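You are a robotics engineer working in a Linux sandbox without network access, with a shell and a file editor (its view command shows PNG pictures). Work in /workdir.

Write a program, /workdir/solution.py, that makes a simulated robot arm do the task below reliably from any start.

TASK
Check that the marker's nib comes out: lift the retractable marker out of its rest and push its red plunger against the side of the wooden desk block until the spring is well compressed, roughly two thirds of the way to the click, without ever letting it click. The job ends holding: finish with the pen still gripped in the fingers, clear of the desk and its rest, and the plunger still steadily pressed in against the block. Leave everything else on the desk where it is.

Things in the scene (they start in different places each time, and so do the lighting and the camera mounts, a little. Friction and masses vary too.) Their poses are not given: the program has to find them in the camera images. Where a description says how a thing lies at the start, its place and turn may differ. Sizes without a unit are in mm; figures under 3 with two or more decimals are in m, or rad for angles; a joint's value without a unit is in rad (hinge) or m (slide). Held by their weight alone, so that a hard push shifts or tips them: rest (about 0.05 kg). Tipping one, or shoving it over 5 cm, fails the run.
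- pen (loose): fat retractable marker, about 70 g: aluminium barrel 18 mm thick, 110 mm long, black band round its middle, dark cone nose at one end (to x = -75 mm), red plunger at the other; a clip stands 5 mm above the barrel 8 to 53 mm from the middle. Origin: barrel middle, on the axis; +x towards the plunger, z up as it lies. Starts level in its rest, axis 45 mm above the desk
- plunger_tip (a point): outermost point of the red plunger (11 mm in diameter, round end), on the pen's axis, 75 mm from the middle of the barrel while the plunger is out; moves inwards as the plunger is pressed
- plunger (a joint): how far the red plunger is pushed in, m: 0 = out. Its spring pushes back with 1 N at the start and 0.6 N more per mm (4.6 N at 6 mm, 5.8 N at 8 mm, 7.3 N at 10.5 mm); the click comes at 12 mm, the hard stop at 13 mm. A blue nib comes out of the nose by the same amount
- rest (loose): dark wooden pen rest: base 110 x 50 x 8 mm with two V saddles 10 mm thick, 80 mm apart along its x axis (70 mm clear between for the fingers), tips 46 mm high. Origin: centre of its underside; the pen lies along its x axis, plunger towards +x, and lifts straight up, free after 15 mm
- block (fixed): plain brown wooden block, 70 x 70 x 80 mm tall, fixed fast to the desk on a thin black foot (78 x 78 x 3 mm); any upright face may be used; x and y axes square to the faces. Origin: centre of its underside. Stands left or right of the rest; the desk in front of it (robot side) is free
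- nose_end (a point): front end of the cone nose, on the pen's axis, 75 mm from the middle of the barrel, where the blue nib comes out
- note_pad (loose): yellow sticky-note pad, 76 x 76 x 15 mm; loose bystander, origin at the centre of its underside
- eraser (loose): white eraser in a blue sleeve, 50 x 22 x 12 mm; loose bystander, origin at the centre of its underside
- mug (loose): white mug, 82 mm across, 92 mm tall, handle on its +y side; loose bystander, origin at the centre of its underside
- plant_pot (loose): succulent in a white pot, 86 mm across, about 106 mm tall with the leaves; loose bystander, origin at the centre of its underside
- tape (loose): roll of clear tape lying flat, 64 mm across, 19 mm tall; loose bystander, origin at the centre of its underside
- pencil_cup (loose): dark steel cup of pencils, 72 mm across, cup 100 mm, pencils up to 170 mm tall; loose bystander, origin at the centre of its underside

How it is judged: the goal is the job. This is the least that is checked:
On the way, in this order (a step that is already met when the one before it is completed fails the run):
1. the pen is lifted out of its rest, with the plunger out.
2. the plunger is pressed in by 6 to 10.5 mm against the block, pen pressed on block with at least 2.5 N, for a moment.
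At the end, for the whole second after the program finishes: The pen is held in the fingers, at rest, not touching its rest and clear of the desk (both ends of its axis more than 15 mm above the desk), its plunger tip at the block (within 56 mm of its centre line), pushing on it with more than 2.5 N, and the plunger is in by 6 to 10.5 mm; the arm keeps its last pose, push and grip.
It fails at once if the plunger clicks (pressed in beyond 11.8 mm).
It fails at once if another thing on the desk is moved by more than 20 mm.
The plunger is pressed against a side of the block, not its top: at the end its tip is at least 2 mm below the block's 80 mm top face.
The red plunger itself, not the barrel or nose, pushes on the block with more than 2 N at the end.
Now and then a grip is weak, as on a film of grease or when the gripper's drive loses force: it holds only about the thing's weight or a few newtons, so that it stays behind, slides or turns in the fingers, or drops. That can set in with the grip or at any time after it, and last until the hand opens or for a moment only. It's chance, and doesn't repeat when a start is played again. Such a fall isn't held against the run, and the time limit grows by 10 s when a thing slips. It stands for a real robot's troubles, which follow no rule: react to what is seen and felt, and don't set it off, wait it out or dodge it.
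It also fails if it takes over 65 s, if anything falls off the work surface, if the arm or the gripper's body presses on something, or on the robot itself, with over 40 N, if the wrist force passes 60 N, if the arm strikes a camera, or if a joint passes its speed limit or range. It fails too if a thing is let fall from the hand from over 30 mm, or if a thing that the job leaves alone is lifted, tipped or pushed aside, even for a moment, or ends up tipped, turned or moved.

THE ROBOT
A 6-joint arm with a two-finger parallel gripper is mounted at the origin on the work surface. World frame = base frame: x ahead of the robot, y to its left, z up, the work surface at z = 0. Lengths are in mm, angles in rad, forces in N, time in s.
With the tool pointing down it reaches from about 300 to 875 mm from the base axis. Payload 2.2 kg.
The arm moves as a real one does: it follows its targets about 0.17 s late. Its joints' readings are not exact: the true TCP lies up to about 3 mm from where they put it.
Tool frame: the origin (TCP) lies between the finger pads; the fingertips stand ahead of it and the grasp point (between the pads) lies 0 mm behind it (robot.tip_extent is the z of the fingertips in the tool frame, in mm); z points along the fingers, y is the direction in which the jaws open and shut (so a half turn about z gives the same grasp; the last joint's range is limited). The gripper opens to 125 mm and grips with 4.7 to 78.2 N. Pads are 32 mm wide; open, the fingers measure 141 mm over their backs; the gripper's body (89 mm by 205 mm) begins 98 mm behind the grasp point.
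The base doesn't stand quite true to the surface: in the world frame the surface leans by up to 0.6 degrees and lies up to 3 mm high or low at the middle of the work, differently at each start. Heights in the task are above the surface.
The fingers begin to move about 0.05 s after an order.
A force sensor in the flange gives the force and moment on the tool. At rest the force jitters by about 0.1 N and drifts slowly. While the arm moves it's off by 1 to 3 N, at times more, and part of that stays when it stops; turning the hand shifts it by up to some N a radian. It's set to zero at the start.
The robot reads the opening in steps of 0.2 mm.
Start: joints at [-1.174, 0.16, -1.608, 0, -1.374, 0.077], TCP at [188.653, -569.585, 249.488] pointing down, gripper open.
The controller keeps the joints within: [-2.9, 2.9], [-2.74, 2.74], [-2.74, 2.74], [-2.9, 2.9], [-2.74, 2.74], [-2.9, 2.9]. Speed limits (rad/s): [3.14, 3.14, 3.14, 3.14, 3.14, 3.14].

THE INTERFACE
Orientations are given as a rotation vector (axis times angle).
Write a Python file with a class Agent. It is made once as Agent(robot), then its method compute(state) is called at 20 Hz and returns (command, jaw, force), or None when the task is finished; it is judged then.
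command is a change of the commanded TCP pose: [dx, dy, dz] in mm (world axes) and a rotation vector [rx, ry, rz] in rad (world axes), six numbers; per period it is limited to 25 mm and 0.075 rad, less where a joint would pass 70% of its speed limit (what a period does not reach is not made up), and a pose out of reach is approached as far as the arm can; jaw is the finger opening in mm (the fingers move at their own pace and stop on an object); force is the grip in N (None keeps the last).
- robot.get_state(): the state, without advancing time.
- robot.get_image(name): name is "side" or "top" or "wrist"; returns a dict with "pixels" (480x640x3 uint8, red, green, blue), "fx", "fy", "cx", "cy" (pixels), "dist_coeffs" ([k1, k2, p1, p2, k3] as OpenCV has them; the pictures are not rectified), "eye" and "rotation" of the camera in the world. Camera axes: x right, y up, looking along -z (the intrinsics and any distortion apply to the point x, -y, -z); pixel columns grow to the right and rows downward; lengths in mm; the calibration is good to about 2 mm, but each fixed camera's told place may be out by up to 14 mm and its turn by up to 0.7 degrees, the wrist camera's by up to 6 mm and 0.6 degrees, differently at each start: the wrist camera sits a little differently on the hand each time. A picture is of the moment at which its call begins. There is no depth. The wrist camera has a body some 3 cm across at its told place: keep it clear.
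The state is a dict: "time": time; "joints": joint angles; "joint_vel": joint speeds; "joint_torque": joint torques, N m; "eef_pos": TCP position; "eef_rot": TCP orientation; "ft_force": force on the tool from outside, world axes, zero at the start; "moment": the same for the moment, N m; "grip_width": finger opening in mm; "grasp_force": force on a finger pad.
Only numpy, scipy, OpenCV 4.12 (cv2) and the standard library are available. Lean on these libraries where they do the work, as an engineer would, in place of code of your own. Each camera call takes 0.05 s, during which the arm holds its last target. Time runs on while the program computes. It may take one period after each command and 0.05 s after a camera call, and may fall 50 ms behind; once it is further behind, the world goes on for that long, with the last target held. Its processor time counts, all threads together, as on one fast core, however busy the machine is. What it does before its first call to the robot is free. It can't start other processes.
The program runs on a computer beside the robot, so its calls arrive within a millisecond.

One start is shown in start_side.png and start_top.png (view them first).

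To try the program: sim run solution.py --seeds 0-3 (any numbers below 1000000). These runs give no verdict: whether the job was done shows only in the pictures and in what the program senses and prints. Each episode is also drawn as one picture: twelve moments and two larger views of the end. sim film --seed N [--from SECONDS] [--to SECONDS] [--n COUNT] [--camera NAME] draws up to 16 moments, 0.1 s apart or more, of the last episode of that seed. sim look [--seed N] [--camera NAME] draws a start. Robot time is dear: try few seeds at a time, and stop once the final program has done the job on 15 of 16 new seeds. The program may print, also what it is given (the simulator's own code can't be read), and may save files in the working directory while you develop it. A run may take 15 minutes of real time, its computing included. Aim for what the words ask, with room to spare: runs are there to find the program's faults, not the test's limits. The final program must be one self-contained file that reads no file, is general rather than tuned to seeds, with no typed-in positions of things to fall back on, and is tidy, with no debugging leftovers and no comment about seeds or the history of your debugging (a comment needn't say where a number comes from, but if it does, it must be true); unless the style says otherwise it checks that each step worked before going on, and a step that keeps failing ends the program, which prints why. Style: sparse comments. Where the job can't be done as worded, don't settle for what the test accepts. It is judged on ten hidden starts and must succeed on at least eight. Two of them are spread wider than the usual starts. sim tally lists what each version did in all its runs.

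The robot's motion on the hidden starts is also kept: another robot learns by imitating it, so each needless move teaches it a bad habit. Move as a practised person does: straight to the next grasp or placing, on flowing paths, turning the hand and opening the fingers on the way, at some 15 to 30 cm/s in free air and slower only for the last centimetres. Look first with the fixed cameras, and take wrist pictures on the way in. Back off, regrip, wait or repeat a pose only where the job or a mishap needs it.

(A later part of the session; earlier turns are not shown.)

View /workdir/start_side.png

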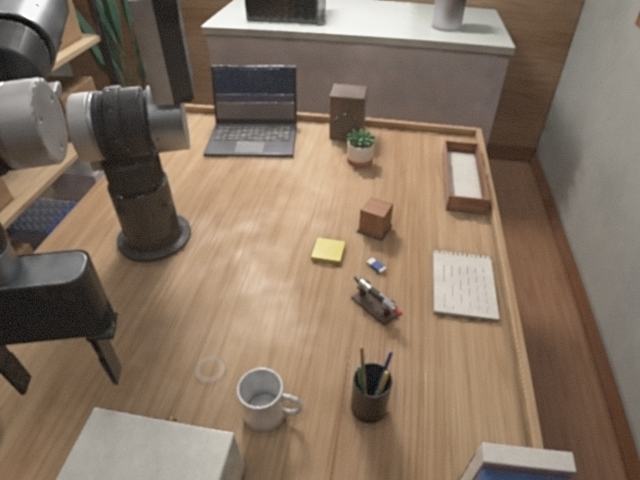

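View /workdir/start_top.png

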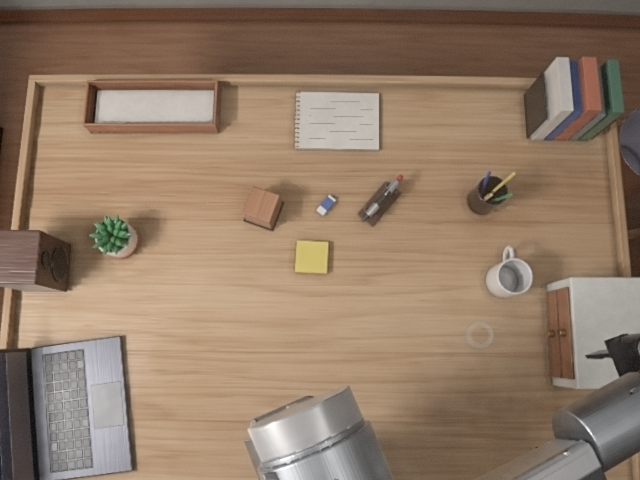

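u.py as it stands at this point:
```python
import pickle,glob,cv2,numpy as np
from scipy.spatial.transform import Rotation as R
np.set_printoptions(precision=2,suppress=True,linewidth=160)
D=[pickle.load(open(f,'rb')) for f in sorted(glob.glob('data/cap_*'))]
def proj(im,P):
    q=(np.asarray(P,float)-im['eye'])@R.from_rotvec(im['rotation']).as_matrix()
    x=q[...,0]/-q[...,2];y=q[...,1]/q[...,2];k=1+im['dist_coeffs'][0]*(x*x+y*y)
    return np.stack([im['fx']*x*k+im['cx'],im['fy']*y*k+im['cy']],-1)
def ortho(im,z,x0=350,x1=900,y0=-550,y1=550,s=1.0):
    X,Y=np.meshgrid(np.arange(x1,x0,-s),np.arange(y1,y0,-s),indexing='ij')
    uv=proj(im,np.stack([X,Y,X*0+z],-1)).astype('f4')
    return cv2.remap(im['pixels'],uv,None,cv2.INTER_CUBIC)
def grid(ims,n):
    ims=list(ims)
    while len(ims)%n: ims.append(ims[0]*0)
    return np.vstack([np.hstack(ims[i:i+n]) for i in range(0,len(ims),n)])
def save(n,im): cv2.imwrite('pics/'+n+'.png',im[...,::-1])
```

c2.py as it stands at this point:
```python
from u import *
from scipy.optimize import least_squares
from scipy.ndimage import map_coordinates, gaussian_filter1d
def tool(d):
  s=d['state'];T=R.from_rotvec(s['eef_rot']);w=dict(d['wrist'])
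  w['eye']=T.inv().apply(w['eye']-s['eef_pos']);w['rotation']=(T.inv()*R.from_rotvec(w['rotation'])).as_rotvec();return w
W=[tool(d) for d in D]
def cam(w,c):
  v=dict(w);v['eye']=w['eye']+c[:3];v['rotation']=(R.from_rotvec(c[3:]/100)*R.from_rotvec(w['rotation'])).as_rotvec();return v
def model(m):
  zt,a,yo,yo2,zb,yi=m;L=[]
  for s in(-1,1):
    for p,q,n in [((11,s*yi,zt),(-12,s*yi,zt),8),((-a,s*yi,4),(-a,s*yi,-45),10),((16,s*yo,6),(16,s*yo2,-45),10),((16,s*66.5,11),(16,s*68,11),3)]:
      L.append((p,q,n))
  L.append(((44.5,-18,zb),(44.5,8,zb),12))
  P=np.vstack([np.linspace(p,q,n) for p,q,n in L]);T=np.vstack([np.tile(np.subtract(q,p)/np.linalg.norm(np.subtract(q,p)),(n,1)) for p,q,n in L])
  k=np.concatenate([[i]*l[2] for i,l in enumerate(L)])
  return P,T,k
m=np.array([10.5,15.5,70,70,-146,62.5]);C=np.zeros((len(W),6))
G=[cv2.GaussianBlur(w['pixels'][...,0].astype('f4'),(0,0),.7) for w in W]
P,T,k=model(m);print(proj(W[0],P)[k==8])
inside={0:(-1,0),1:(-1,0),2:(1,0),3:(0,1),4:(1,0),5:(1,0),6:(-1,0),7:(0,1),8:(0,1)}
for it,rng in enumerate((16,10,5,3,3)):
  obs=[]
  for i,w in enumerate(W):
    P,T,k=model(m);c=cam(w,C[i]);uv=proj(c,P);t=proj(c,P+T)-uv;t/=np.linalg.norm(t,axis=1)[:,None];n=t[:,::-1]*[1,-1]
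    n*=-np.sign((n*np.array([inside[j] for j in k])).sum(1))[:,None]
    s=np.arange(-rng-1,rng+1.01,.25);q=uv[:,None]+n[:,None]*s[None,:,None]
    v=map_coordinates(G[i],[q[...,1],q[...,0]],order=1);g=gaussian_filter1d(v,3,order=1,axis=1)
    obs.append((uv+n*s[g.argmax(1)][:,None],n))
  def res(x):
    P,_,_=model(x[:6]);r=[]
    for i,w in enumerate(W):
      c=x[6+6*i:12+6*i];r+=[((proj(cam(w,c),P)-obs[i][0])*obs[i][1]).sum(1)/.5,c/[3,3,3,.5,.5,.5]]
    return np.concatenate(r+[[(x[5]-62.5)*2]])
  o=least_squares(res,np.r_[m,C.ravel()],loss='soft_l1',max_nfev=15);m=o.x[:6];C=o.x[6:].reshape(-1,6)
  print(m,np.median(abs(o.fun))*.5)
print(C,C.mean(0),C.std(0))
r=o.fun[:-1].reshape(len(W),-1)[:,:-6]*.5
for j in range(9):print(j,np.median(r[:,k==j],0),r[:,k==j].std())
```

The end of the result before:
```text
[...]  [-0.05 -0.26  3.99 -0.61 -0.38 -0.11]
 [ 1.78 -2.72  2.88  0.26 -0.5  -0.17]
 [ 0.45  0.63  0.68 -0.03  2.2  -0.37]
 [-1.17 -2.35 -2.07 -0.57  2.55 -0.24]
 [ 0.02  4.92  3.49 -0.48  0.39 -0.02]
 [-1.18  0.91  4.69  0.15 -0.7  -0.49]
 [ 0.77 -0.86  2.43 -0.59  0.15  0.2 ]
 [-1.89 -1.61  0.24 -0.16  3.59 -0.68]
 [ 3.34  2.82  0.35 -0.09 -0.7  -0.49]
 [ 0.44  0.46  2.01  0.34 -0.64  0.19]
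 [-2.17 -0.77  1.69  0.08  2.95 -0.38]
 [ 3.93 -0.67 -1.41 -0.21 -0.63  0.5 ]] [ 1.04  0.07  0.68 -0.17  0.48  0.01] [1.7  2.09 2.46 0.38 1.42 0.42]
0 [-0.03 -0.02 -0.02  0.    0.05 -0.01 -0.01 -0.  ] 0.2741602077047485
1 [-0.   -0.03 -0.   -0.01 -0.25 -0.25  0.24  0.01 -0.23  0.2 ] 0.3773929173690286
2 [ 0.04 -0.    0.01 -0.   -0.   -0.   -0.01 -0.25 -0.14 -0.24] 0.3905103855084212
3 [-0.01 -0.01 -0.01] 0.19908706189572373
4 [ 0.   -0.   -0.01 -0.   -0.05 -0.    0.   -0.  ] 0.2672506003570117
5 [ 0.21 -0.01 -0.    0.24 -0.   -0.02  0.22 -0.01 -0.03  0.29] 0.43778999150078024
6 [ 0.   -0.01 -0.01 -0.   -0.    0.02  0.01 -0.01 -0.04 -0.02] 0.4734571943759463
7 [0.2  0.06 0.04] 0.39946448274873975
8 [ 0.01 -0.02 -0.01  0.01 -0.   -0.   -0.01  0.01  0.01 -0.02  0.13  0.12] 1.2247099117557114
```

```bash
cd /workdir; sed -i 's/70,70,-146,62.5/70,72,-149.5,62.5/; s/(16,10,5,3,3)/(24,12,5,3,3)/' c2.py; python3 c2.py
```

```text
[[365.32 373.95]
 [384.   373.82]
 [402.62 373.65]
 [421.15 373.42]
 [439.58 373.14]
 [457.89 372.8 ]
 [476.05 372.42]
 [494.04 371.99]
 [511.85 371.5 ]
 [529.46 370.96]
 [546.83 370.37]
 [563.97 369.73]]
[   9.92   14.86   69.92   72.13 -147.79   62.71] 0.2972007159678655
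[   8.44   14.23   69.88   72.   -147.59   62.18] 0.16412491963790543
[   8.81   14.25   70.01   72.6  -145.65   62.4 ] 0.1294069553654964
[   8.71   14.2    70.03   72.58 -145.74   62.38] 0.06502637154299536
[   8.82   14.24   70.03   72.61 -145.61   62.41] 0.06212762417623617
[[ 3.02  3.52 -0.43 -0.45  0.4   0.26]
 [ 3.4  -2.48  0.13 -0.79  0.7   0.56]
 [ 1.02 -0.4   1.64 -0.43  0.06  0.36]
 [ 4.9  -0.84 -2.21  0.23  0.41 -0.39]
 [ 1.78 -0.18 -4.09 -0.44 -1.    0.75]
 [ 3.43 -1.63  0.34 -0.26 -3.55  0.08]
 [ 1.11  2.17  0.72  0.02  0.33  0.77]
 [ 0.96 -2.05  2.94 -0.39  0.48  0.34]
 [ 2.24  2.2   0.37  0.35  0.33 -0.45]
 [ 2.06 -2.44  0.52  0.   -0.46  0.04]
 [ 5.28 -0.64 -3.45  0.69  0.38  0.09]
 [ 4.5   2.85 -3.69 -0.72  0.02  0.24]
 [-0.12 -0.37  3.02 -0.57 -0.18 -0.16]
 [ 1.76 -3.    1.87  0.21 -0.33 -0.22]
 [ 3.08  0.84  1.25  0.04  0.9  -0.22]
 [ 3.58 -2.2  -0.36 -0.56  0.11 -0.03]
 [ 0.    4.66  2.49 -0.55  0.55 -0.05]
 [-1.23  0.7   3.72  0.12 -0.52 -0.53]
 [ 0.71 -0.92  1.44 -0.56  0.35  0.2 ]
 [ 3.27 -1.39  1.99 -0.12  0.91 -0.47]
 [ 3.29  2.44 -0.65 -0.17 -0.51 -0.59]
 [ 0.39  0.31  1.01  0.34 -0.44  0.17]
 [ 1.4  -0.63  2.66  0.19  1.09 -0.34]
 [ 3.95 -0.85 -2.5  -0.23 -0.48  0.47]] [ 2.24 -0.01  0.36 -0.17 -0.02  0.04] [1.66 2.01 2.16 0.38 0.9  0.38]
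0 [0.   0.01 0.01 0.   0.   0.01 0.   0.02] 0.2104140539361292
1 [-0.01 -0.14 -0.01 -0.   -0.24 -0.24  0.24  0.24 -0.23 -0.03] 0.26312086476179153
2 [ 0.01  0.01  0.01  0.01 -0.   -0.   -0.   -0.01 -0.01 -0.01] 0.27932876306548593
3 [-0.   -0.03 -0.03] 0.14665982406252817
4 [ 0.   -0.01 -0.01 -0.01 -0.   -0.01  0.    0.01] 0.18690788783580303
5 [ 0.13 -0.01 -0.01  0.02  0.01  0.    0.24  0.01 -0.01  0.03] 0.3044939819122861
6 [-0.   -0.12  0.01  0.01  0.01  0.01  0.01  0.    0.01  0.02] 0.2946792034586867
7 [ 0.03 -0.    0.  ] 0.30005782815786997
8 [ 0.02  0.   -0.    0.01 -0.01  0.   -0.    0.01 -0.05 -0.03  0.01  0.27] 0.38800616881153993
```

```bash
cd /workdir; sed -i 's/zt,a,yo,yo2,zb,yi=m/zt,a,yo,yo2,zb,yi=m/; s/(16,s\*/(a,s*/g; /L.append(((44.5/d; s/range(9)/range(8)/; s/max_nfev=15/max_nfev=25/' c2.py; python3 c2.py | tail -38|head -32; cat > c3.py <<'E'
from u import *
o=[];o2=[]
for d in D[:12]:
  im=ortho(d['top'],80,250,900,-620,620,2.5).astype('f4')+4
  L=np.log(im);L-=np.median(L.reshape(-1,3),0)
  rg=L[...,0]-L[...,1];rb=L[...,0]-L[...,2]
  o.append(np.clip(np.dstack([rg*600+60,rg*600+60,rg*600+60]),0,255).astype('u1'))
save('a',grid(o,3))
E
python3 c3.py
```

View /workdir/pics/a.png

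```text
[]
[  10.12   15.22   70.19   72.9  -145.18   62.69] 0.14669998382002888
[   8.58   15.09   70.02   72.52 -125.83   62.36] 0.1010551985000544
[  8.76  15.12  70.04  72.62 748.57  62.41] 0.05087384245667206
[   8.72   15.11   70.03   72.61 4540.48   62.39] 0.03264727102254407
[     8.77     15.12     70.04     72.63 -14763.49     62.41] 0.029308291858952878
[[ 2.59  3.51 -0.13 -0.46  0.15  0.27]
 [ 3.58 -2.36  0.79 -0.78  0.11  0.61]
 [ 0.04 -0.39  1.63 -0.45  0.11  0.39]
 [ 4.81 -0.79 -1.71  0.23 -0.04 -0.34]
 [-1.16 -0.22 -5.41 -0.41  0.13  0.71]
 [-3.78 -1.65 -3.28 -0.08 -0.09 -0.24]
 [ 0.26  2.23  0.68  0.04  0.31  0.78]
 [ 0.27 -2.19  3.12 -0.45  0.36  0.31]
 [ 1.72  1.93  0.6   0.24  0.11 -0.51]
 [ 1.11 -2.4   0.44  0.02 -0.41  0.06]
 [ 4.84 -0.68 -3.24  0.65  0.16  0.11]
 [ 3.82  2.83 -3.69 -0.75 -0.08  0.26]
 [-1.35 -0.62  2.8  -0.68  0.02 -0.19]
 [ 0.96 -2.95  1.91  0.2  -0.35 -0.17]
 [ 3.12  0.75  1.79 -0.01  0.38 -0.22]
 [ 3.24 -2.32 -0.07 -0.64 -0.18 -0.02]
 [-1.07  4.73  2.34 -0.52  0.67 -0.04]
 [-2.97  0.65  3.02  0.12 -0.01 -0.57]
 [-0.25 -0.9   1.17 -0.54  0.41  0.2 ]
 [ 3.78 -1.27  2.85 -0.1   0.14 -0.39]
 [ 2.67  2.53 -0.53 -0.14 -0.65 -0.55]
 [-1.17  0.28  0.47  0.33 -0.05  0.15]
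 [ 1.58 -0.72  3.32  0.11  0.49 -0.28]
 [ 2.74 -0.73 -2.76 -0.14 -0.3   0.45]] [ 1.22 -0.03  0.26 -0.18  0.06  0.03] [2.33 2.01 2.39 0.38 0.3  0.38]
0 [-0.   -0.01  0.   -0.    0.   -0.01 -0.    0.  ] 0.1319866961658514
1 [-0.01 -0.03 -0.01 -0.01 -0.25 -0.24  0.24  0.04 -0.24  0.  ] 0.17699564374717333
```

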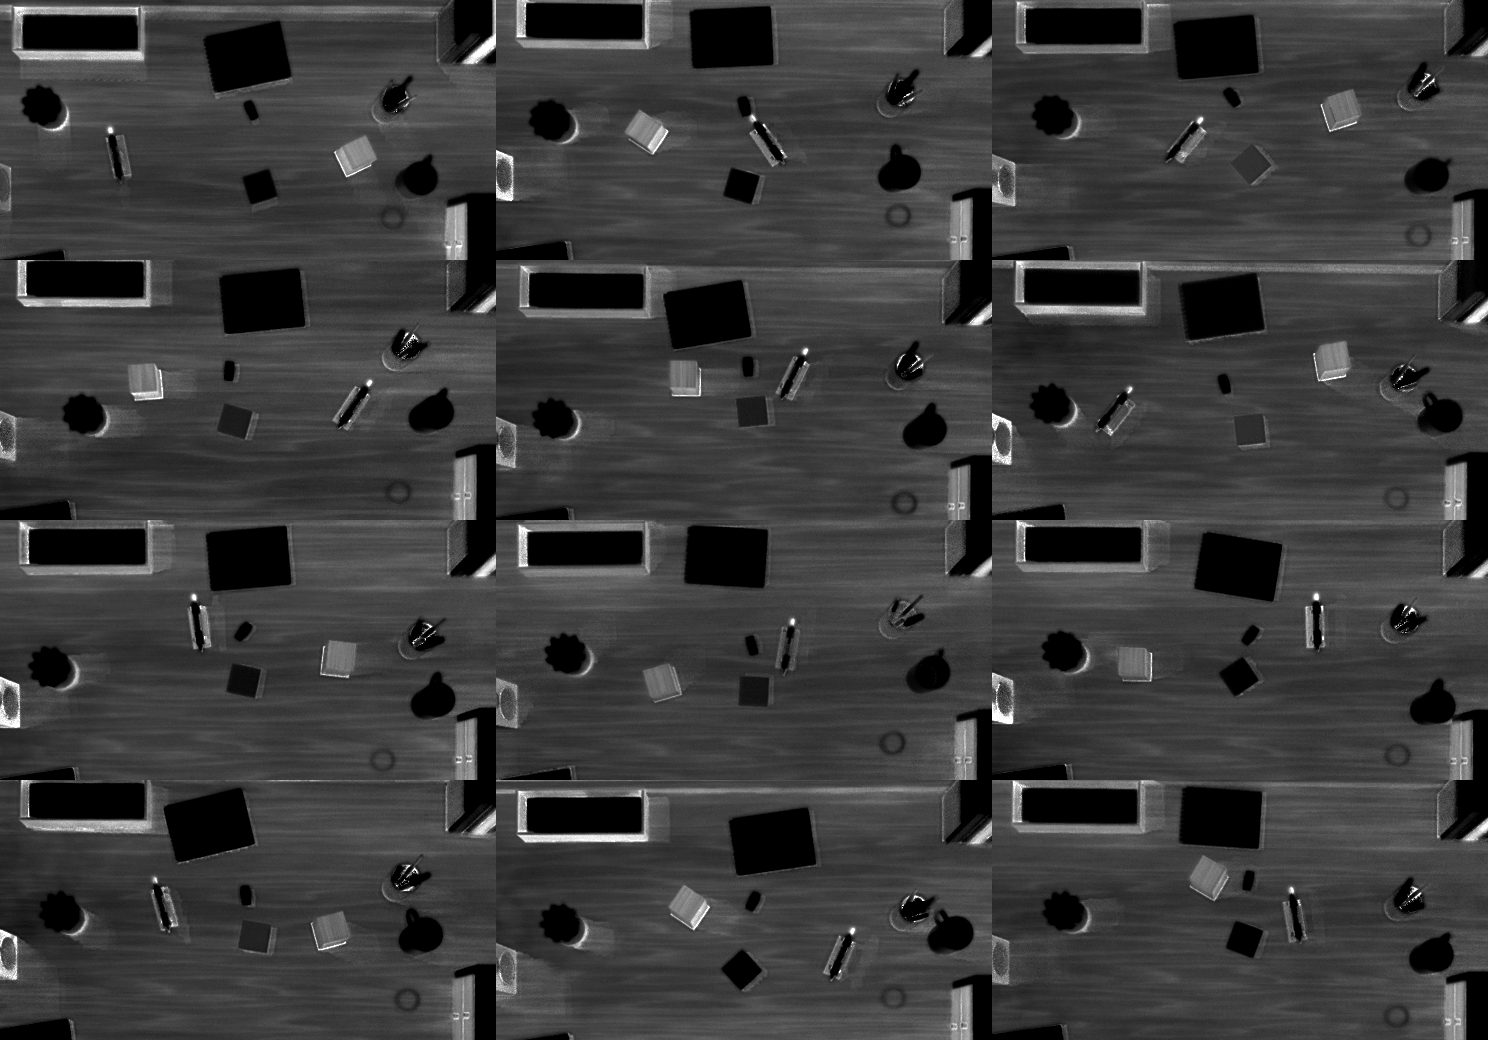

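```bash
cd /workdir; cat > v0.py <<'E'
import numpy as np, cv2, pickle, time
from scipy.spatial.transform import Rotation as R
from u import proj, ortho
def coarse(top):
    s=2.5;im=ortho(top,80,300,850,-480,480,s).astype('f4')+4
    L=np.log(im);rg=L[...,0]-L[...,1];rg-=np.median(rg)
    m=(cv2.GaussianBlur(rg,(0,0),1)>.07).astype('u1')
    dt=cv2.distanceTransform(np.pad(m,1),cv2.DIST_L2,5)[1:-1,1:-1];i,j=np.unravel_index(dt.argmax(),dt.shape)
    B=np.array([850-i*s,480-j*s])
    s=2;im=ortho(top,45,300,850,-480,480,s).astype('f4')+4
    L=np.log(im);L-=np.median(L.reshape(-1,3),0);rg=cv2.GaussianBlur(L[...,0]-L[...,1],(0,0),1);rb=L[...,0]-L[...,2]
    I,J=np.nonzero((rg>.25)&(rg==cv2.dilate(rg,np.ones((5,5)))))
    best=(-9,)
    for i,j in zip(I,J):
      for a in np.radians(np.arange(-180,180,3)):
        t=np.arange(15,135,4)/s
        ii=np.clip(i+t*np.cos(a),0,rg.shape[0]-1).astype(int);jj=np.clip(j+t*np.sin(a),0,rg.shape[1]-1).astype(int)
        sc=np.clip(-rb[ii,jj],0,.4).mean()+min(rg[i,j],.5)-np.clip(-rb[ii,np.clip(jj+10,0,rg.shape[1]-1)],0,.4).mean()/2
        if sc>best[0]:best=(sc,np.array([850-i*s-65*np.cos(a),480-j*s-65*np.sin(a)]),a)
    return B,best[1],best[2]
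def rot(y): return R.from_euler('z',y)*R.from_euler('x',np.pi)
class Agent:
    def __init__(s,r): s.r=r;s.g=s.run();s.log=[];s.ims=[]
    def compute(s,st):
        s.st=st
        c=next(s.g,None)
        if c is None: pickle.dump((s.log,s.ims),open('data/fly_%d.pkl'%time.time_ns(),'wb'))
        return c
    def go(s,q,T,jaw,snap=0):
        q0=s.q.copy();n=int(T*20)
        for i in range(1,n+1):
            u=i/n;p=q0+(q-q0)*(3*u*u-2*u**3);d=p-s.q;s.q=p
            s.log.append((p,s.st))
            yield np.r_[d[:3],0,0,d[3]],jaw,40
            if snap and i%snap==0: s.ims.append((s.r.get_image('wrist'),s.st))
    def run(s):
        s.ims.append((s.r.get_image('wrist'),s.st));top=s.r.get_image('top');s.ims.append((top,s.st))
        B,P,a=coarse(top);print(B,P,a)
        x=R.from_rotvec(s.st['eef_rot']).as_matrix()[:,0];s.q=np.r_[s.st['eef_pos'],np.arctan2(x[1],x[0])]
        yield from s.go(np.r_[P,200,a],3.5,60,0)
        yield from s.go(np.r_[P,80,a],1.5,60,6)
        yield from s.go(s.q,.6,60,12)
        yield from s.go(s.q+[0,0,60,0],.8,60,0)
        yield from s.go(np.r_[B-[150,0],120,0],2,18,10)
        yield from s.go(s.q,.6,18,12)
        yield from s.go(s.q+[20,0,0,0],2,18)
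        yield from s.go(s.q,.6,18,12)
E
python3 -c "
from u import *;import v0
for d in D: print(*v0.coarse(d['top']))"; sed -i 's/^from u import proj, ortho//' v0.py; sed -n '/^def proj/,/^def grid/p' u.py | head -n -1 >> v0.py; sim run v0.py --seeds 0,7,15
```

```text
[ 507.5 -265. ] [520.42 340.49] 0.20943951023931956
[570. 235.] [559.49 -59.4 ] 0.5759586531581288
[ 637.5 -257.5] [559.49 142.91] -0.6806784082777885
[597.5 255. ] [ 547.49 -276.6 ] -0.5759586531581288
[595.  147.5] [ 626.08 -128.49] -0.47123889803846897
[ 642.5 -227.5] [535.49 322.91] -0.6806784082777885
[ 560. -230.] [657.8  129.83] 0.15707963267948966
[492.5 212.5] [ 593.8  -113.83] -0.15707963267948966
[550. 260.] [ 655. -196.] 0.0
[785.  397.5] [598.42 224.49] 0.20943951023931956
[580.  127.5] [ 470.62 -251.56] -0.4188790204786391
[662.5  80. ] [ 569.8  -142.17] 0.15707963267948966
[ 580. -170.] [507.21 344.82] -0.2617993877991494
[ 627.5 -210. ] [641.49 182.91] -0.6806784082777885
[ 570.  -217.5] [595.49  67.09] 0.6806784082777885
[ 580. -180.] [579.32  82.71] 0.3665191429188092
[547.5 160. ] [ 614.42 -113.51] 0.20943951023931956
[640. 240.] [ 604.18 -180.09] 0.3141592653589793
[ 572.5 -235. ] [551.8   63.83] 0.15707963267948966
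[ 617.5 -235. ] [505.32 107.29] -0.3665191429188092
seed 0: ran (13.6 s)
  peaks (forces smoothed over 0.04 s; joint_speed as a share of its limit): {'wrist_N': 2.17, 'joint_speed': 0.28}
  printed:
    [570. 235.] [561.48641308 -57.40153728] 0.5759586531581288
seed 7: ran (13.6 s)
  peaks (forces smoothed over 0.04 s; joint_speed as a share of its limit): {'wrist_N': 2.94, 'joint_speed': 0.24}
  printed:
    [ 560. -230.] [657.3560768  133.20564989] 0.10471975511965978
seed 15: ran (13.6 s)
  peaks (forces smoothed over 0.04 s; joint_speed as a share of its limit): {'wrist_N': 2.4, 'joint_speed': 0.19}
  printed:
    [550.  157.5] [ 614.42040595 -113.5142599 ] 0.20943951023931956
seed 0 drawn, picture: /workdir/pics/film_27_0.png
seed 7 drawn, picture: /workdir/pics/film_27_7.png
seed 15 drawn, picture: /workdir/pics/film_27_15.png
3 run
Traceback (most recent call last):
  File "<string>", line 3, in <module>
    for d in D: print(*v0.coarse(d['top']))
                       ~~~~~~~~~^^^^^^^^^^
  File "/workdir/v0.py", line 20, in coarse
    return B,best[1],best[2]
             ~~~~^^^
IndexError: tuple index out of range
```

```bash
cd /workdir; cat > c4.py <<'E'
from u import *
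import matplotlib; matplotlib.use('Agg'); import matplotlib.pyplot as pl
F=[pickle.load(open(f,'rb')) for f in sorted(glob.glob('data/fly_*'))]
fig,ax=pl.subplots(3,3,figsize=(18,11))
for k,(log,ims) in enumerate(F):
  t=np.array([s['time'] for p,s in log]);ax[0,k].plot(t,[s['eef_pos']-p[:3] for p,s in log]);ax[0,k].set_ylim(-10,10);ax[0,k].grid()
  ax[1,k].plot(t,[s['ft_force'] for p,s in log]);ax[1,k].grid();ax[2,k].plot(t,[s['grip_width'] for p,s in log])
pl.savefig('pics/b.png')
E
python3 c4.py; python3 -c "
from u import *
F=[pickle.load(open(f,'rb')) for f in sorted(glob.glob('data/fly_*'))]
save('a',grid([f[1][i][0]['pixels'][:400] for i in (2,4,7,10,13) for f in F],3))
for l,_ in F:
  for p,s in l[::8]: print(round(s['time'],2),s['eef_pos']-p[:3],s['ft_force'],round(s['grip_width'],1))
  print()
"
```

View /workdir/pics/a.png

View /workdir/pics/film_27_0.png

```text
0.0 [-0.28 -0.43  0.03] [0. 0. 0.] 125.0
0.5 [-14.9  -22.66   4.84] [-1.19 -0.57  0.45] 61.1
0.9 [-27.25 -41.64   7.09] [-1.04 -0.29 -0.53] 59.9
1.3 [-35.87 -55.03   8.63] [-1.16 -0.34  0.01] 59.9
1.7 [-40.32 -61.98   9.43] [-0.18 -0.17  0.01] 59.9
2.1 [-42.3  -61.79   8.5 ] [-2.11  0.37 -0.71] 59.9
2.5 [-38.53 -55.75   8.06] [ 0.04  1.44 -0.72] 59.9
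2.9 [-30.21 -42.83   6.53] [-3.85  0.99 -1.31] 59.9
3.3 [-17.19 -23.13   4.35] [-2.74  0.09  0.18] 59.9
3.7 [-1.95 -2.52  6.96] [-2.99  0.86 -0.53] 59.9
4.15 [-0.05 -1.36 24.24] [-3.7   0.2   1.15] 59.9
4.6 [-0.14 -1.07 28.18] [-3.23  1.33  0.31] 59.9
5.1 [-1.59 -1.49 14.34] [-3.52  1.84 -0.18] 59.9
5.55 [-0.35 -1.16  4.48] [-2.73  1.39  0.27] 59.9
5.95 [-0.56 -1.21  3.46] [-3.33  1.18 -0.01] 59.9
6.4 [ -2.03  -1.5  -19.46] [-2.31  0.96 -0.9 ] 59.9
6.8 [ 0.37 -0.3  -2.06] [-3.23  0.34  0.54] 59.9
7.2 [19.89 30.68  5.73] [-2.6   1.64  0.4 ] 18.3
7.65 [34.43 50.53  7.9 ] [-1.5   2.99 -1.26] 18.0
8.1 [36.12 51.47  9.14] [-2.53  2.1   0.44] 18.0
8.55 [21.88 31.73  7.92] [-2.81  1.83 -0.12] 18.0
8.95 [4.73 6.14 6.34] [-2.7   0.62  0.54] 18.0
9.4 [-0.14 -0.6   4.37] [-2.77  1.34 -0.1 ] 18.0
9.85 [-1.44 -1.07  3.87] [-2.47  1.29  0.19] 18.0
10.25 [-4.15 -1.58  3.35] [-2.82  1.52 -0.34] 18.0
10.65 [-3.79 -1.22  3.88] [-3.08  1.46  0.38] 18.0
11.05 [-3.37 -1.18  3.94] [-2.7   1.77 -0.19] 18.0
11.45 [-2.06 -1.2   3.95] [-2.55  0.63 -0.1 ] 18.0
11.85 [-0.71 -1.19  3.97] [-2.49  0.32 -0.12] 18.0

0.0 [-0.23 -0.31  0.03] [0. 0. 0.] 125.0
0.5 [-10.95 -19.38   6.1 ] [-0.83 -0.73  0.23] 61.1
0.9 [-20.32 -34.14   8.37] [-2.25 -0.92 -0.42] 59.9
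1.3 [-27.16 -43.84   9.6 ] [-4.62 -0.68 -0.43] 59.9
1.7 [-30.73 -48.81  10.4 ] [-4.9  -0.98 -0.32] 59.9
2.1 [-30.96 -49.01  10.55] [-6.8  -2.11  0.85] 59.9
2.5 [-29.17 -43.92   9.34] [-8.15 -3.81 -0.53] 59.9
2.9 [-22.78 -34.68   8.3 ] [-7.31 -6.06  0.29] 59.9
3.3 [-11.68 -21.4    6.92] [-8.   -6.85 -0.76] 59.9
3.7 [ 0.15 -6.24  8.94] [-8.22 -6.97 -0.2 ] 59.9
4.15 [ 1.93 -5.37 25.82] [-7.86 -7.11  0.77] 59.9
4.6 [ 1.52 -5.15 29.71] [-7.6  -6.47  0.25] 59.9
5.1 [ 0.11 -5.13 16.23] [-9.45 -6.97 -1.27] 59.9
5.55 [ 1.35 -5.09  6.12] [-7.93 -7.22  0.61] 59.9
5.95 [ 1.02 -5.05  4.96] [-7.75 -7.23 -0.1 ] 59.9
6.4 [ -0.32  -4.94 -17.43] [-8.42 -7.16 -1.49] 59.9
6.8 [ 1.91 -5.51 -0.5 ] [-8.6  -7.13 -0.07] 59.9
7.2 [ 12.82 -29.87   7.68] [-8.24 -7.27 -0.18] 18.3
7.65 [ 20.98 -46.42   9.2 ] [-8.73 -7.67 -0.35] 18.0
8.1 [ 21.59 -46.82   9.73] [-7.51 -4.67  0.4 ] 18.0
8.55 [ 13.61 -30.96   8.82] [-7.65 -4.3  -0.39] 18.0
8.95 [  3.86 -10.22   8.17] [-9.01 -3.83 -0.34] 18.0
9.4 [ 0.97 -5.22  5.71] [-6.96 -3.58 -0.02] 18.0
9.85 [ 0.15 -5.09  5.55] [-6.84 -3.53  0.27] 18.0
10.25 [-2.23 -4.68  5.15] [-7.9  -3.36  0.25] 18.0
10.65 [-1.99 -5.03  5.57] [-7.24 -3.44  0.3 ] 18.0
11.05 [-1.63 -5.08  5.61] [-7.17 -3.12 -0.28] 18.0
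11.45 [-0.32 -5.06  5.63] [-7.98 -3.29 -0.67] 18.0
11.85 [ 1.05 -5.05  5.65] [-7.74 -3.3  -0.14] 18.0

0.0 [-0.26 -0.27  0.03] [0. 0. 0.] 125.0
0.5 [-12.5  -17.9    6.22] [-1.1  -0.06  1.04] 61.1
0.9 [-23.36 -31.05   8.32] [-0.71 -0.94  0.24] 59.9
1.3 [-31.23 -39.67   9.47] [-1.65  0.66  0.06] 59.9
1.7 [-35.34 -44.07  10.17] [-0.67  0.37  0.72] 59.9
2.1 [-36.33 -43.69  10.13] [-4.12  0.52  0.49] 59.9
2.5 [-33.36 -39.46   8.99] [-1.99  0.17  1.12] 59.9
2.9 [-25.93 -31.17   7.81] [-2.7  -0.22 -0.95] 59.9
3.3 [-12.63 -19.94   6.72] [-2.44 -0.74 -0.27] 59.9
3.7 [ 0.23 -6.25  8.94] [-3.9  -0.67  0.32] 59.9
4.15 [ 1.65 -5.5  25.83] [-2.57 -1.03  1.42] 59.9
4.6 [ 1.55 -5.26 29.78] [-2.91 -1.2   1.45] 59.9
5.1 [ 0.1  -5.12 16.11] [-3.96 -1.25  0.73] 59.9
5.55 [ 1.37 -5.25  6.15] [-2.87 -0.58  0.84] 59.9
5.95 [ 1.06 -5.22  5.05] [-3.23 -1.06  0.16] 59.9
6.4 [ -0.3   -5.07 -17.59] [-2.24 -1.79 -0.68] 59.9
6.8 [ 2.07 -5.78 -0.41] [-3.33 -0.51 -0.15] 59.9
7.2 [ 18.92 -28.21   7.45] [-1.71 -2.17 -0.25] 18.3
7.65 [ 31.62 -43.19   9.03] [-3.35 -2.63  0.47] 18.0
8.1 [ 32.89 -43.55  10.05] [-3.59  0.6   0.7 ] 18.0
8.55 [ 20.85 -28.81   9.35] [-2.95 -1.36  0.52] 18.0
8.95 [ 5.77 -9.76  7.81] [-3.27  0.15 -0.04] 18.0
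9.4 [ 1.58 -5.31  6.24] [-2.51 -0.72  0.45] 18.0
9.85 [ 0.16 -5.21  5.57] [-2.35 -0.48  0.59] 18.0
10.25 [-2.08 -4.76  5.09] [-2.95 -0.65  1.23] 18.0
10.65 [-1.99 -5.2   5.58] [-3.37 -0.28  0.03] 18.0
11.05 [-1.59 -5.24  5.63] [-3.27 -0.32  0.21] 18.0
11.45 [-0.28 -5.23  5.64] [-3.   -1.05  0.34] 18.0
11.85 [ 1.07 -5.22  5.66] [-2.92 -0.71  0.38] 18.0

Traceback (most recent call last):
  File "/workdir/c4.py", line 2, in <module>
    import matplotlib; matplotlib.use('Agg'); import matplotlib.pyplot as pl
    ^^^^^^^^^^^^^^^^^
ModuleNotFoundError: No module named 'matplotlib'
```

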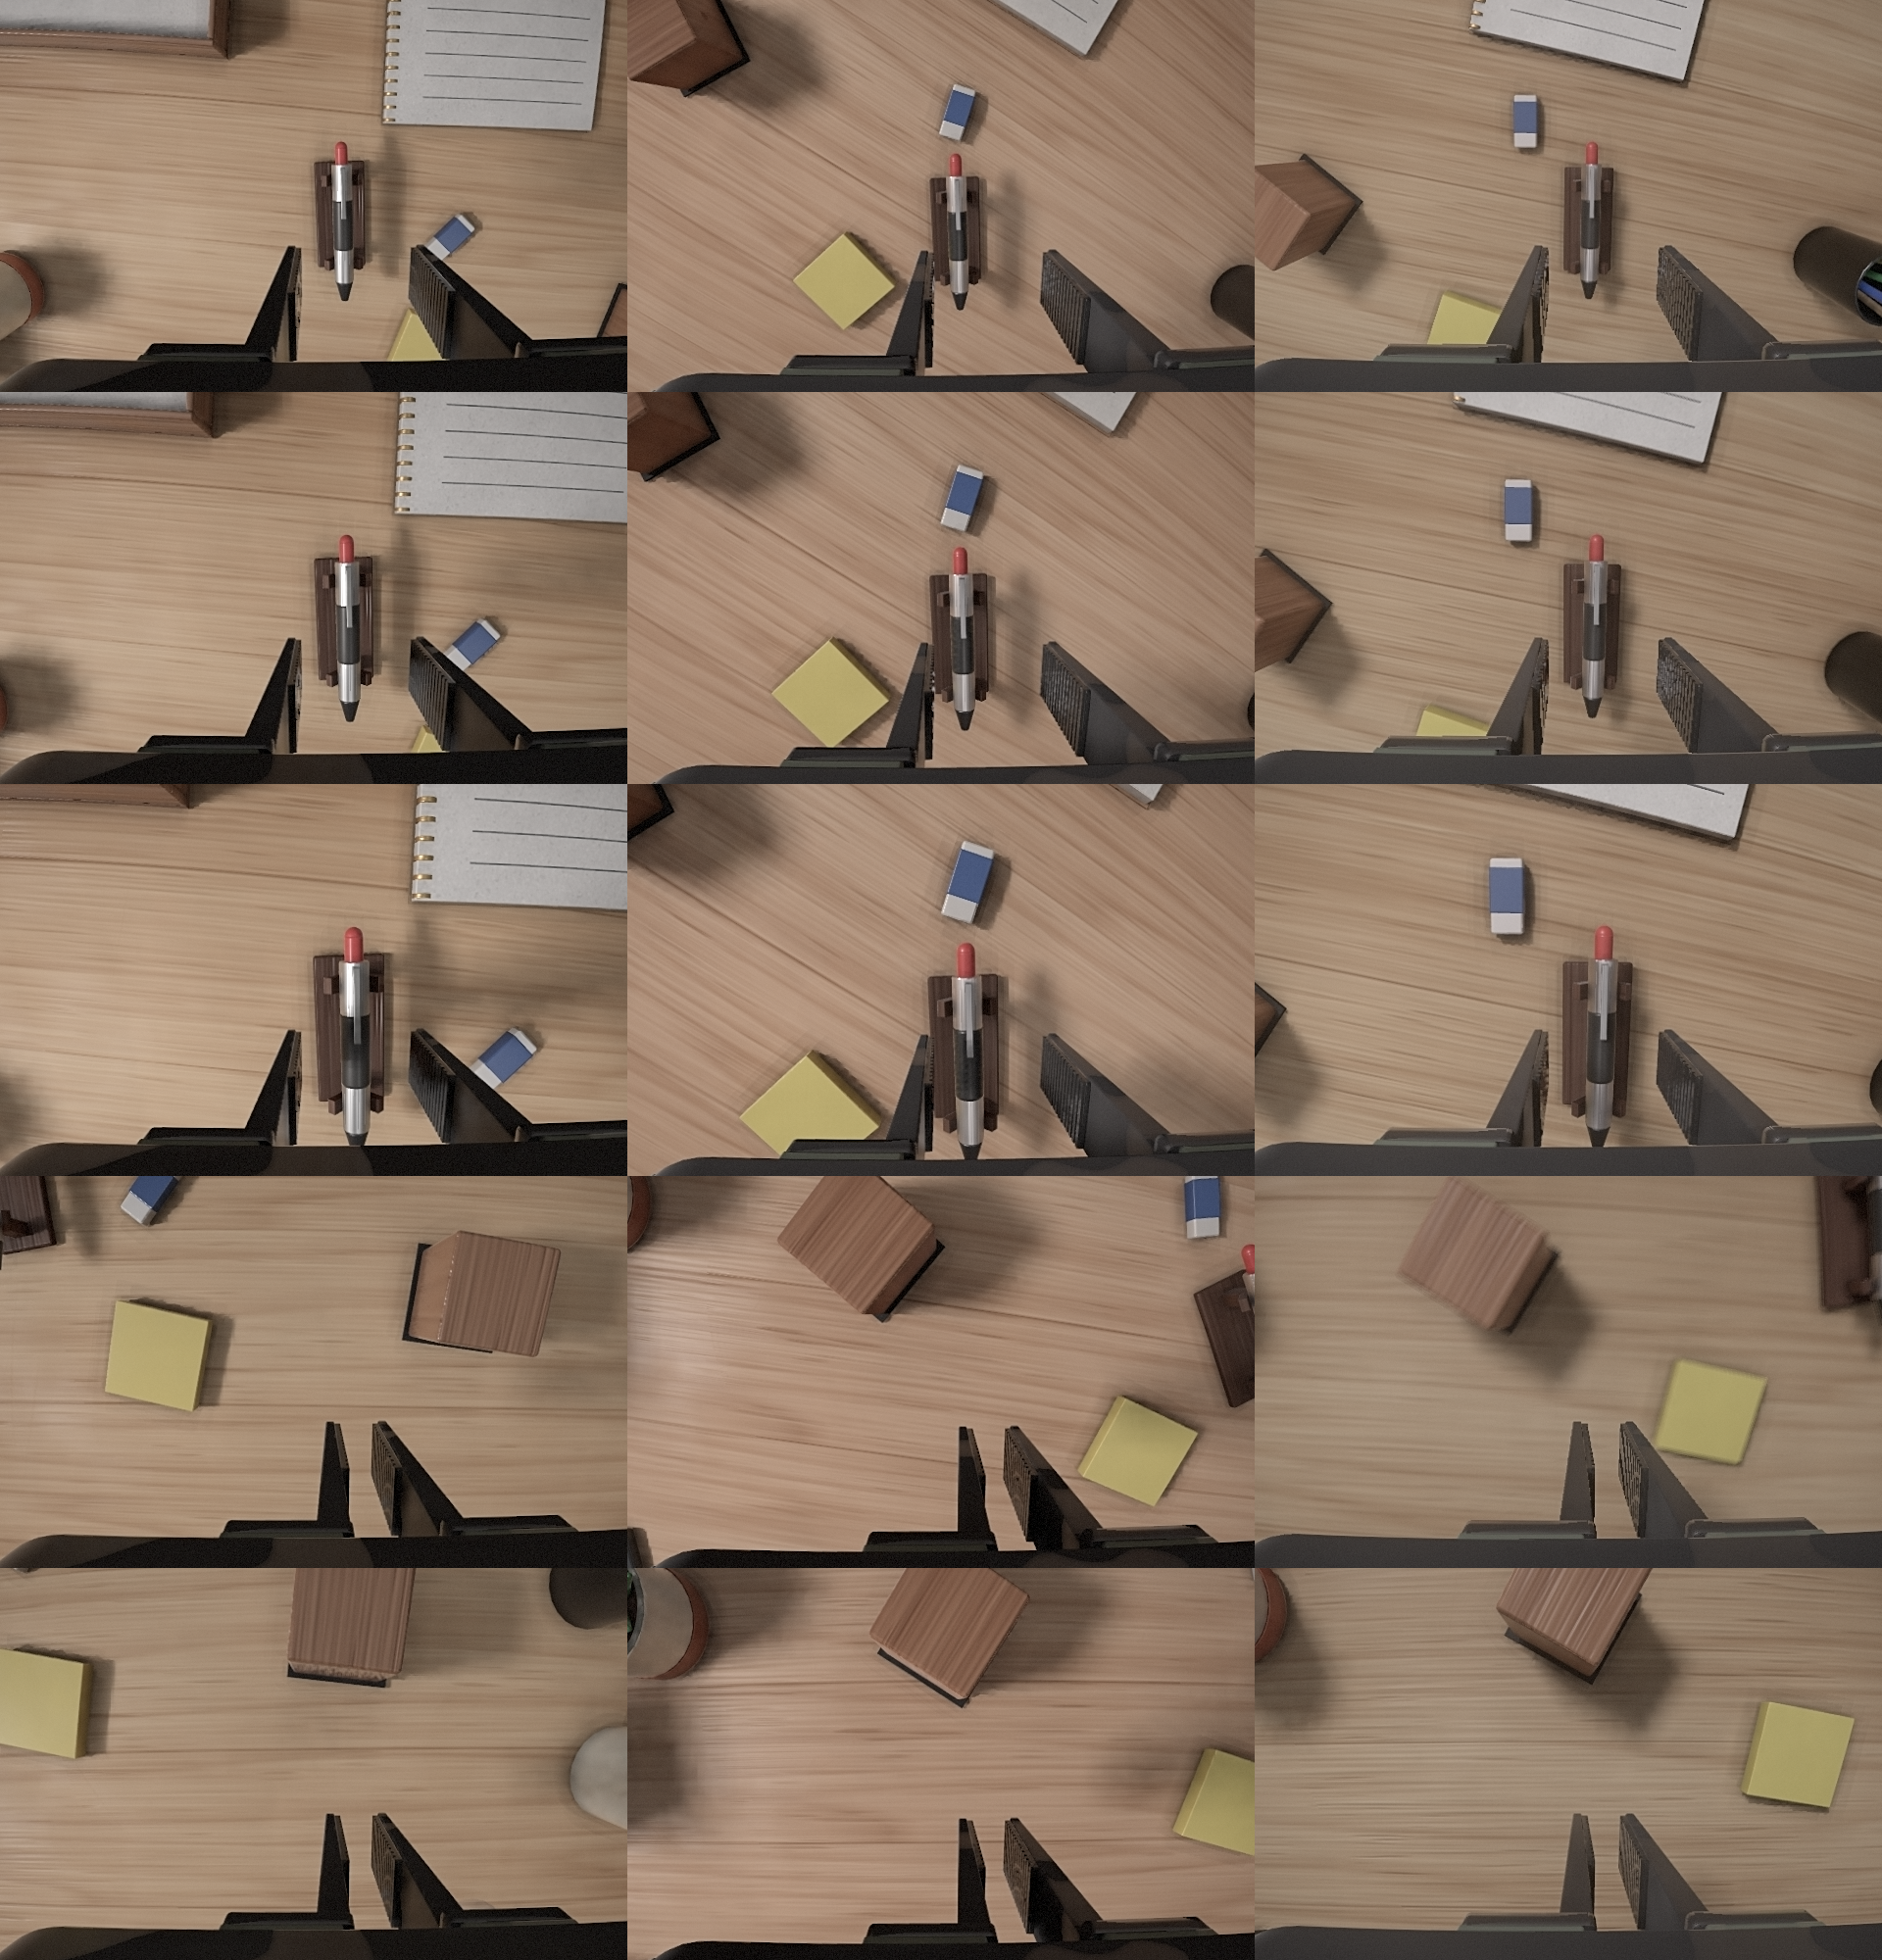

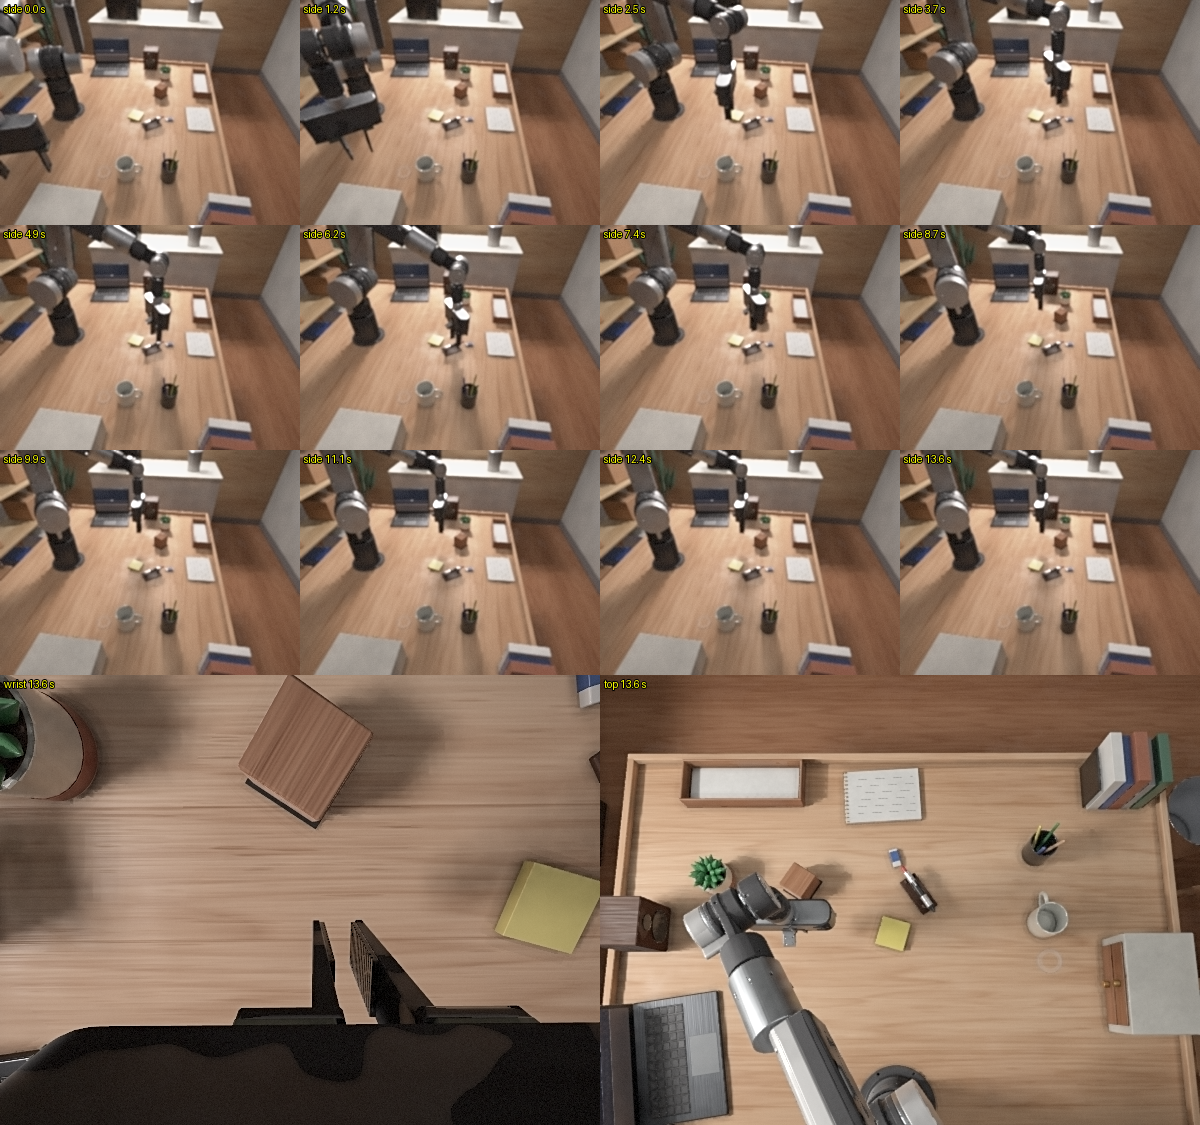

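```bash
cd /workdir; cat > c4.py <<'E'
from u import *
from scipy.optimize import least_squares
F=[pickle.load(open(f,'rb')) for f in sorted(glob.glob('data/fly_*'))]
for log,ims in F:
  t=np.array([s['time'] for p,s in log]);c=np.array([p[:3] for p,s in log]);m=np.array([s['eef_pos'] for p,s in log])
  print(t[:4],m[:5]-m[0], m[0], R.from_rotvec(log[-1][1]['eef_rot']).as_matrix()[:,2]*57,R.from_rotvec(log[0][1]['eef_rot']).as_matrix()[:,2]*57)
  tt=np.arange(0,t[-1]+.01,.005);cc=c[np.searchsorted(t,tt+1e-6)-1]
  from scipy.signal import lfilter
  def res(x):
    a=np.exp(-.005/x[1]);y=lfilter([1-a],[1,-a],cc-cc[0],axis=0)+cc[0]
    return (m-np.stack([np.interp(t-x[0],tt,y[:,k]) for k in range(3)],1)-x[2:])[15:].ravel()
  o=least_squares(res,[.08,.08,0,0,0]);print(o.x*[1000,1000,1,1,1],o.fun.reshape(-1,3).std(0),abs(o.fun).max())
  print(o.fun.reshape(-1,3)[::6].T.round(1))
o=[]
for f in F:
  im=f[1][7][0]['pixels'][130:380,300:400];p=im.astype('f4');md=np.median(f[1][7][0]['pixels'][:350].reshape(-1,3),0)
  for z in (im,np.dstack([np.clip(60+3*(p[...,2]-p[...,0]*md[2]/md[0]),0,255)]*3),np.dstack([np.clip(90+1.5*(p[...,0]-p[...,1]*md[0]/md[1]),0,255)]*3)):
    o.append(cv2.resize(z.astype('u1'),None,fx=2,fy=2,interpolation=cv2.INTER_CUBIC))
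save('a',np.hstack(o))
E
python3 c4.py
```

View /workdir/pics/a.png

```text
[0.   0.15 0.2  0.25] [[ 0.    0.    0.  ]
 [-0.01 -0.03  0.03]
 [-0.02 -0.03  0.03]
 [-0.05 -0.05  0.05]
 [ 0.    0.15  0.47]] [ 189.29 -568.44  245.51] [ -0.    -0.01 -57.  ] [ -0.02   0.41 -57.  ]
[101.42  85.13  -0.56  -0.8    4.41] [0.77 0.69 0.98] 3.807942797429962
[[ 0.6  0.9  1.1  1.2 -0.3 -0.7 -1.2 -0.8 -0.9 -0.5 -0.7  0.6  0.8  0.9  0.5  0.2  0.2 -1.3  0.1  0.5 -0.2  1.4  0.1  1.2  0.3  0.1  0.3  0.3 -0.1 -1.7 -0.7
  -0.1 -0.1 -0.1 -0.1 -0.1 -0.1]
 [ 0.2  0.2  0.2  0.2  0.7  0.6  0.6  0.9  1.2  0.6 -0.8 -0.4 -0.2 -0.2 -0.3 -0.3 -0.4 -0.7 -0.3 -0.2  1.2  2.2 -0.5  0.5 -0.6 -0.6 -0.5  0.1 -0.2 -0.1 -0.7
  -0.4 -0.4 -0.4 -0.4 -0.4 -0.4]
 [-0.   0.5  0.9  1.1  0.2  0.2 -0.2 -0.8 -1.5 -1.2  0.2  0.6  0.6  0.6  0.2 -0.1 -0.1 -3.2 -0.1  0.5  0.   0.6  1.2  1.8  1.9  1.8  0.8 -0.2 -0.5 -1.7 -0.7
  -0.5 -0.5 -0.5 -0.5 -0.4 -0.4]]
[0.   0.15 0.2  0.25] [[ 0.    0.    0.  ]
 [-0.01 -0.01  0.01]
 [-0.03 -0.01 -0.  ]
 [-0.06  0.02  0.07]
 [ 0.03  0.01  0.48]] [ 187.58 -564.56  243.83] [  0.  -0. -57.] [ -0.1    0.59 -57.  ]
[103.48  81.     1.07  -4.97   6.  ] [0.65 0.54 0.73] 3.25182519680283
[[ 0.3  0.6  0.7  0.7  0.6 -0.8 -1.  -1.3 -0.5 -0.1  0.7  0.9  0.9  0.9  0.5  0.3  0.1 -1.5  0.1  0.6  0.7  0.8  0.   0.4 -0.1 -0.2 -0.1 -0.1 -0.1 -1.5 -0.5
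   0.   0.   0.   0.   0.   0. ]
 [ 0.4  0.3  0.3  0.2  0.2  1.   0.9  1.   0.5 -0.1 -0.4 -0.3 -0.2 -0.2 -0.2 -0.1 -0.1  0.  -0.  -0.  -0.3 -2.1  0.1 -0.6  0.3  0.4  0.5 -0.2 -0.1 -0.4  0.1
  -0.1 -0.1 -0.1 -0.1 -0.1 -0.1]
 [-0.2  0.   0.4  0.6  0.7 -0.1 -0.2 -0.4 -0.5 -0.6  0.5  0.6  0.6  0.6  0.3  0.  -0.2 -2.7 -0.2  0.3  0.4  0.5  0.6  0.9  1.   1.2  0.6 -0.3 -0.4 -1.5 -0.6
  -0.4 -0.4 -0.4 -0.4 -0.3 -0.3]]
[0.   0.15 0.2  0.25] [[ 0.    0.    0.  ]
 [-0.01 -0.01  0.01]
 [-0.03 -0.01  0.  ]
 [-0.06  0.01  0.05]
 [ 0.04  0.01  0.39]] [ 187.56 -564.42  243.83] [  0.01  -0.01 -57.  ] [ -0.11   0.61 -57.  ]
[103.69  81.33   1.21  -5.01   5.95] [0.71 0.54 0.78] 3.376605369483909
[[ 0.3  0.6  0.6  0.6  0.7 -0.8 -1.1 -1.3  0.2  0.2 -0.4  0.5  0.8  0.8  0.4  0.2  0.  -1.5  0.1  0.5 -0.1  1.6  0.2  1.   0.3  0.1 -0.1  0.3 -0.2 -1.7 -0.4
  -0.1 -0.1 -0.1 -0.1 -0.1 -0.1]
 [ 0.3  0.3  0.2  0.2  0.2  1.   1.1  1.2  0.2 -0.2 -0.4 -0.4 -0.3 -0.3 -0.3 -0.3 -0.2 -0.1 -0.2 -0.3 -0.5 -1.5  0.5 -0.1  0.8  0.7  0.4 -0.3 -0.2 -0.3  0.1
  -0.2 -0.2 -0.2 -0.2 -0.2 -0.2]
 [-0.3 -0.   0.3  0.4  1.2 -0.3 -0.5 -0.8 -0.7 -0.6  0.5  0.7  0.7  0.7  0.3  0.1 -0.  -2.8  0.   0.5  0.2  0.6  0.7  1.2  1.5  1.5  0.3  0.2 -0.3 -1.5 -0.5
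  -0.4 -0.3 -0.3 -0.3 -0.3 -0.3]]
```

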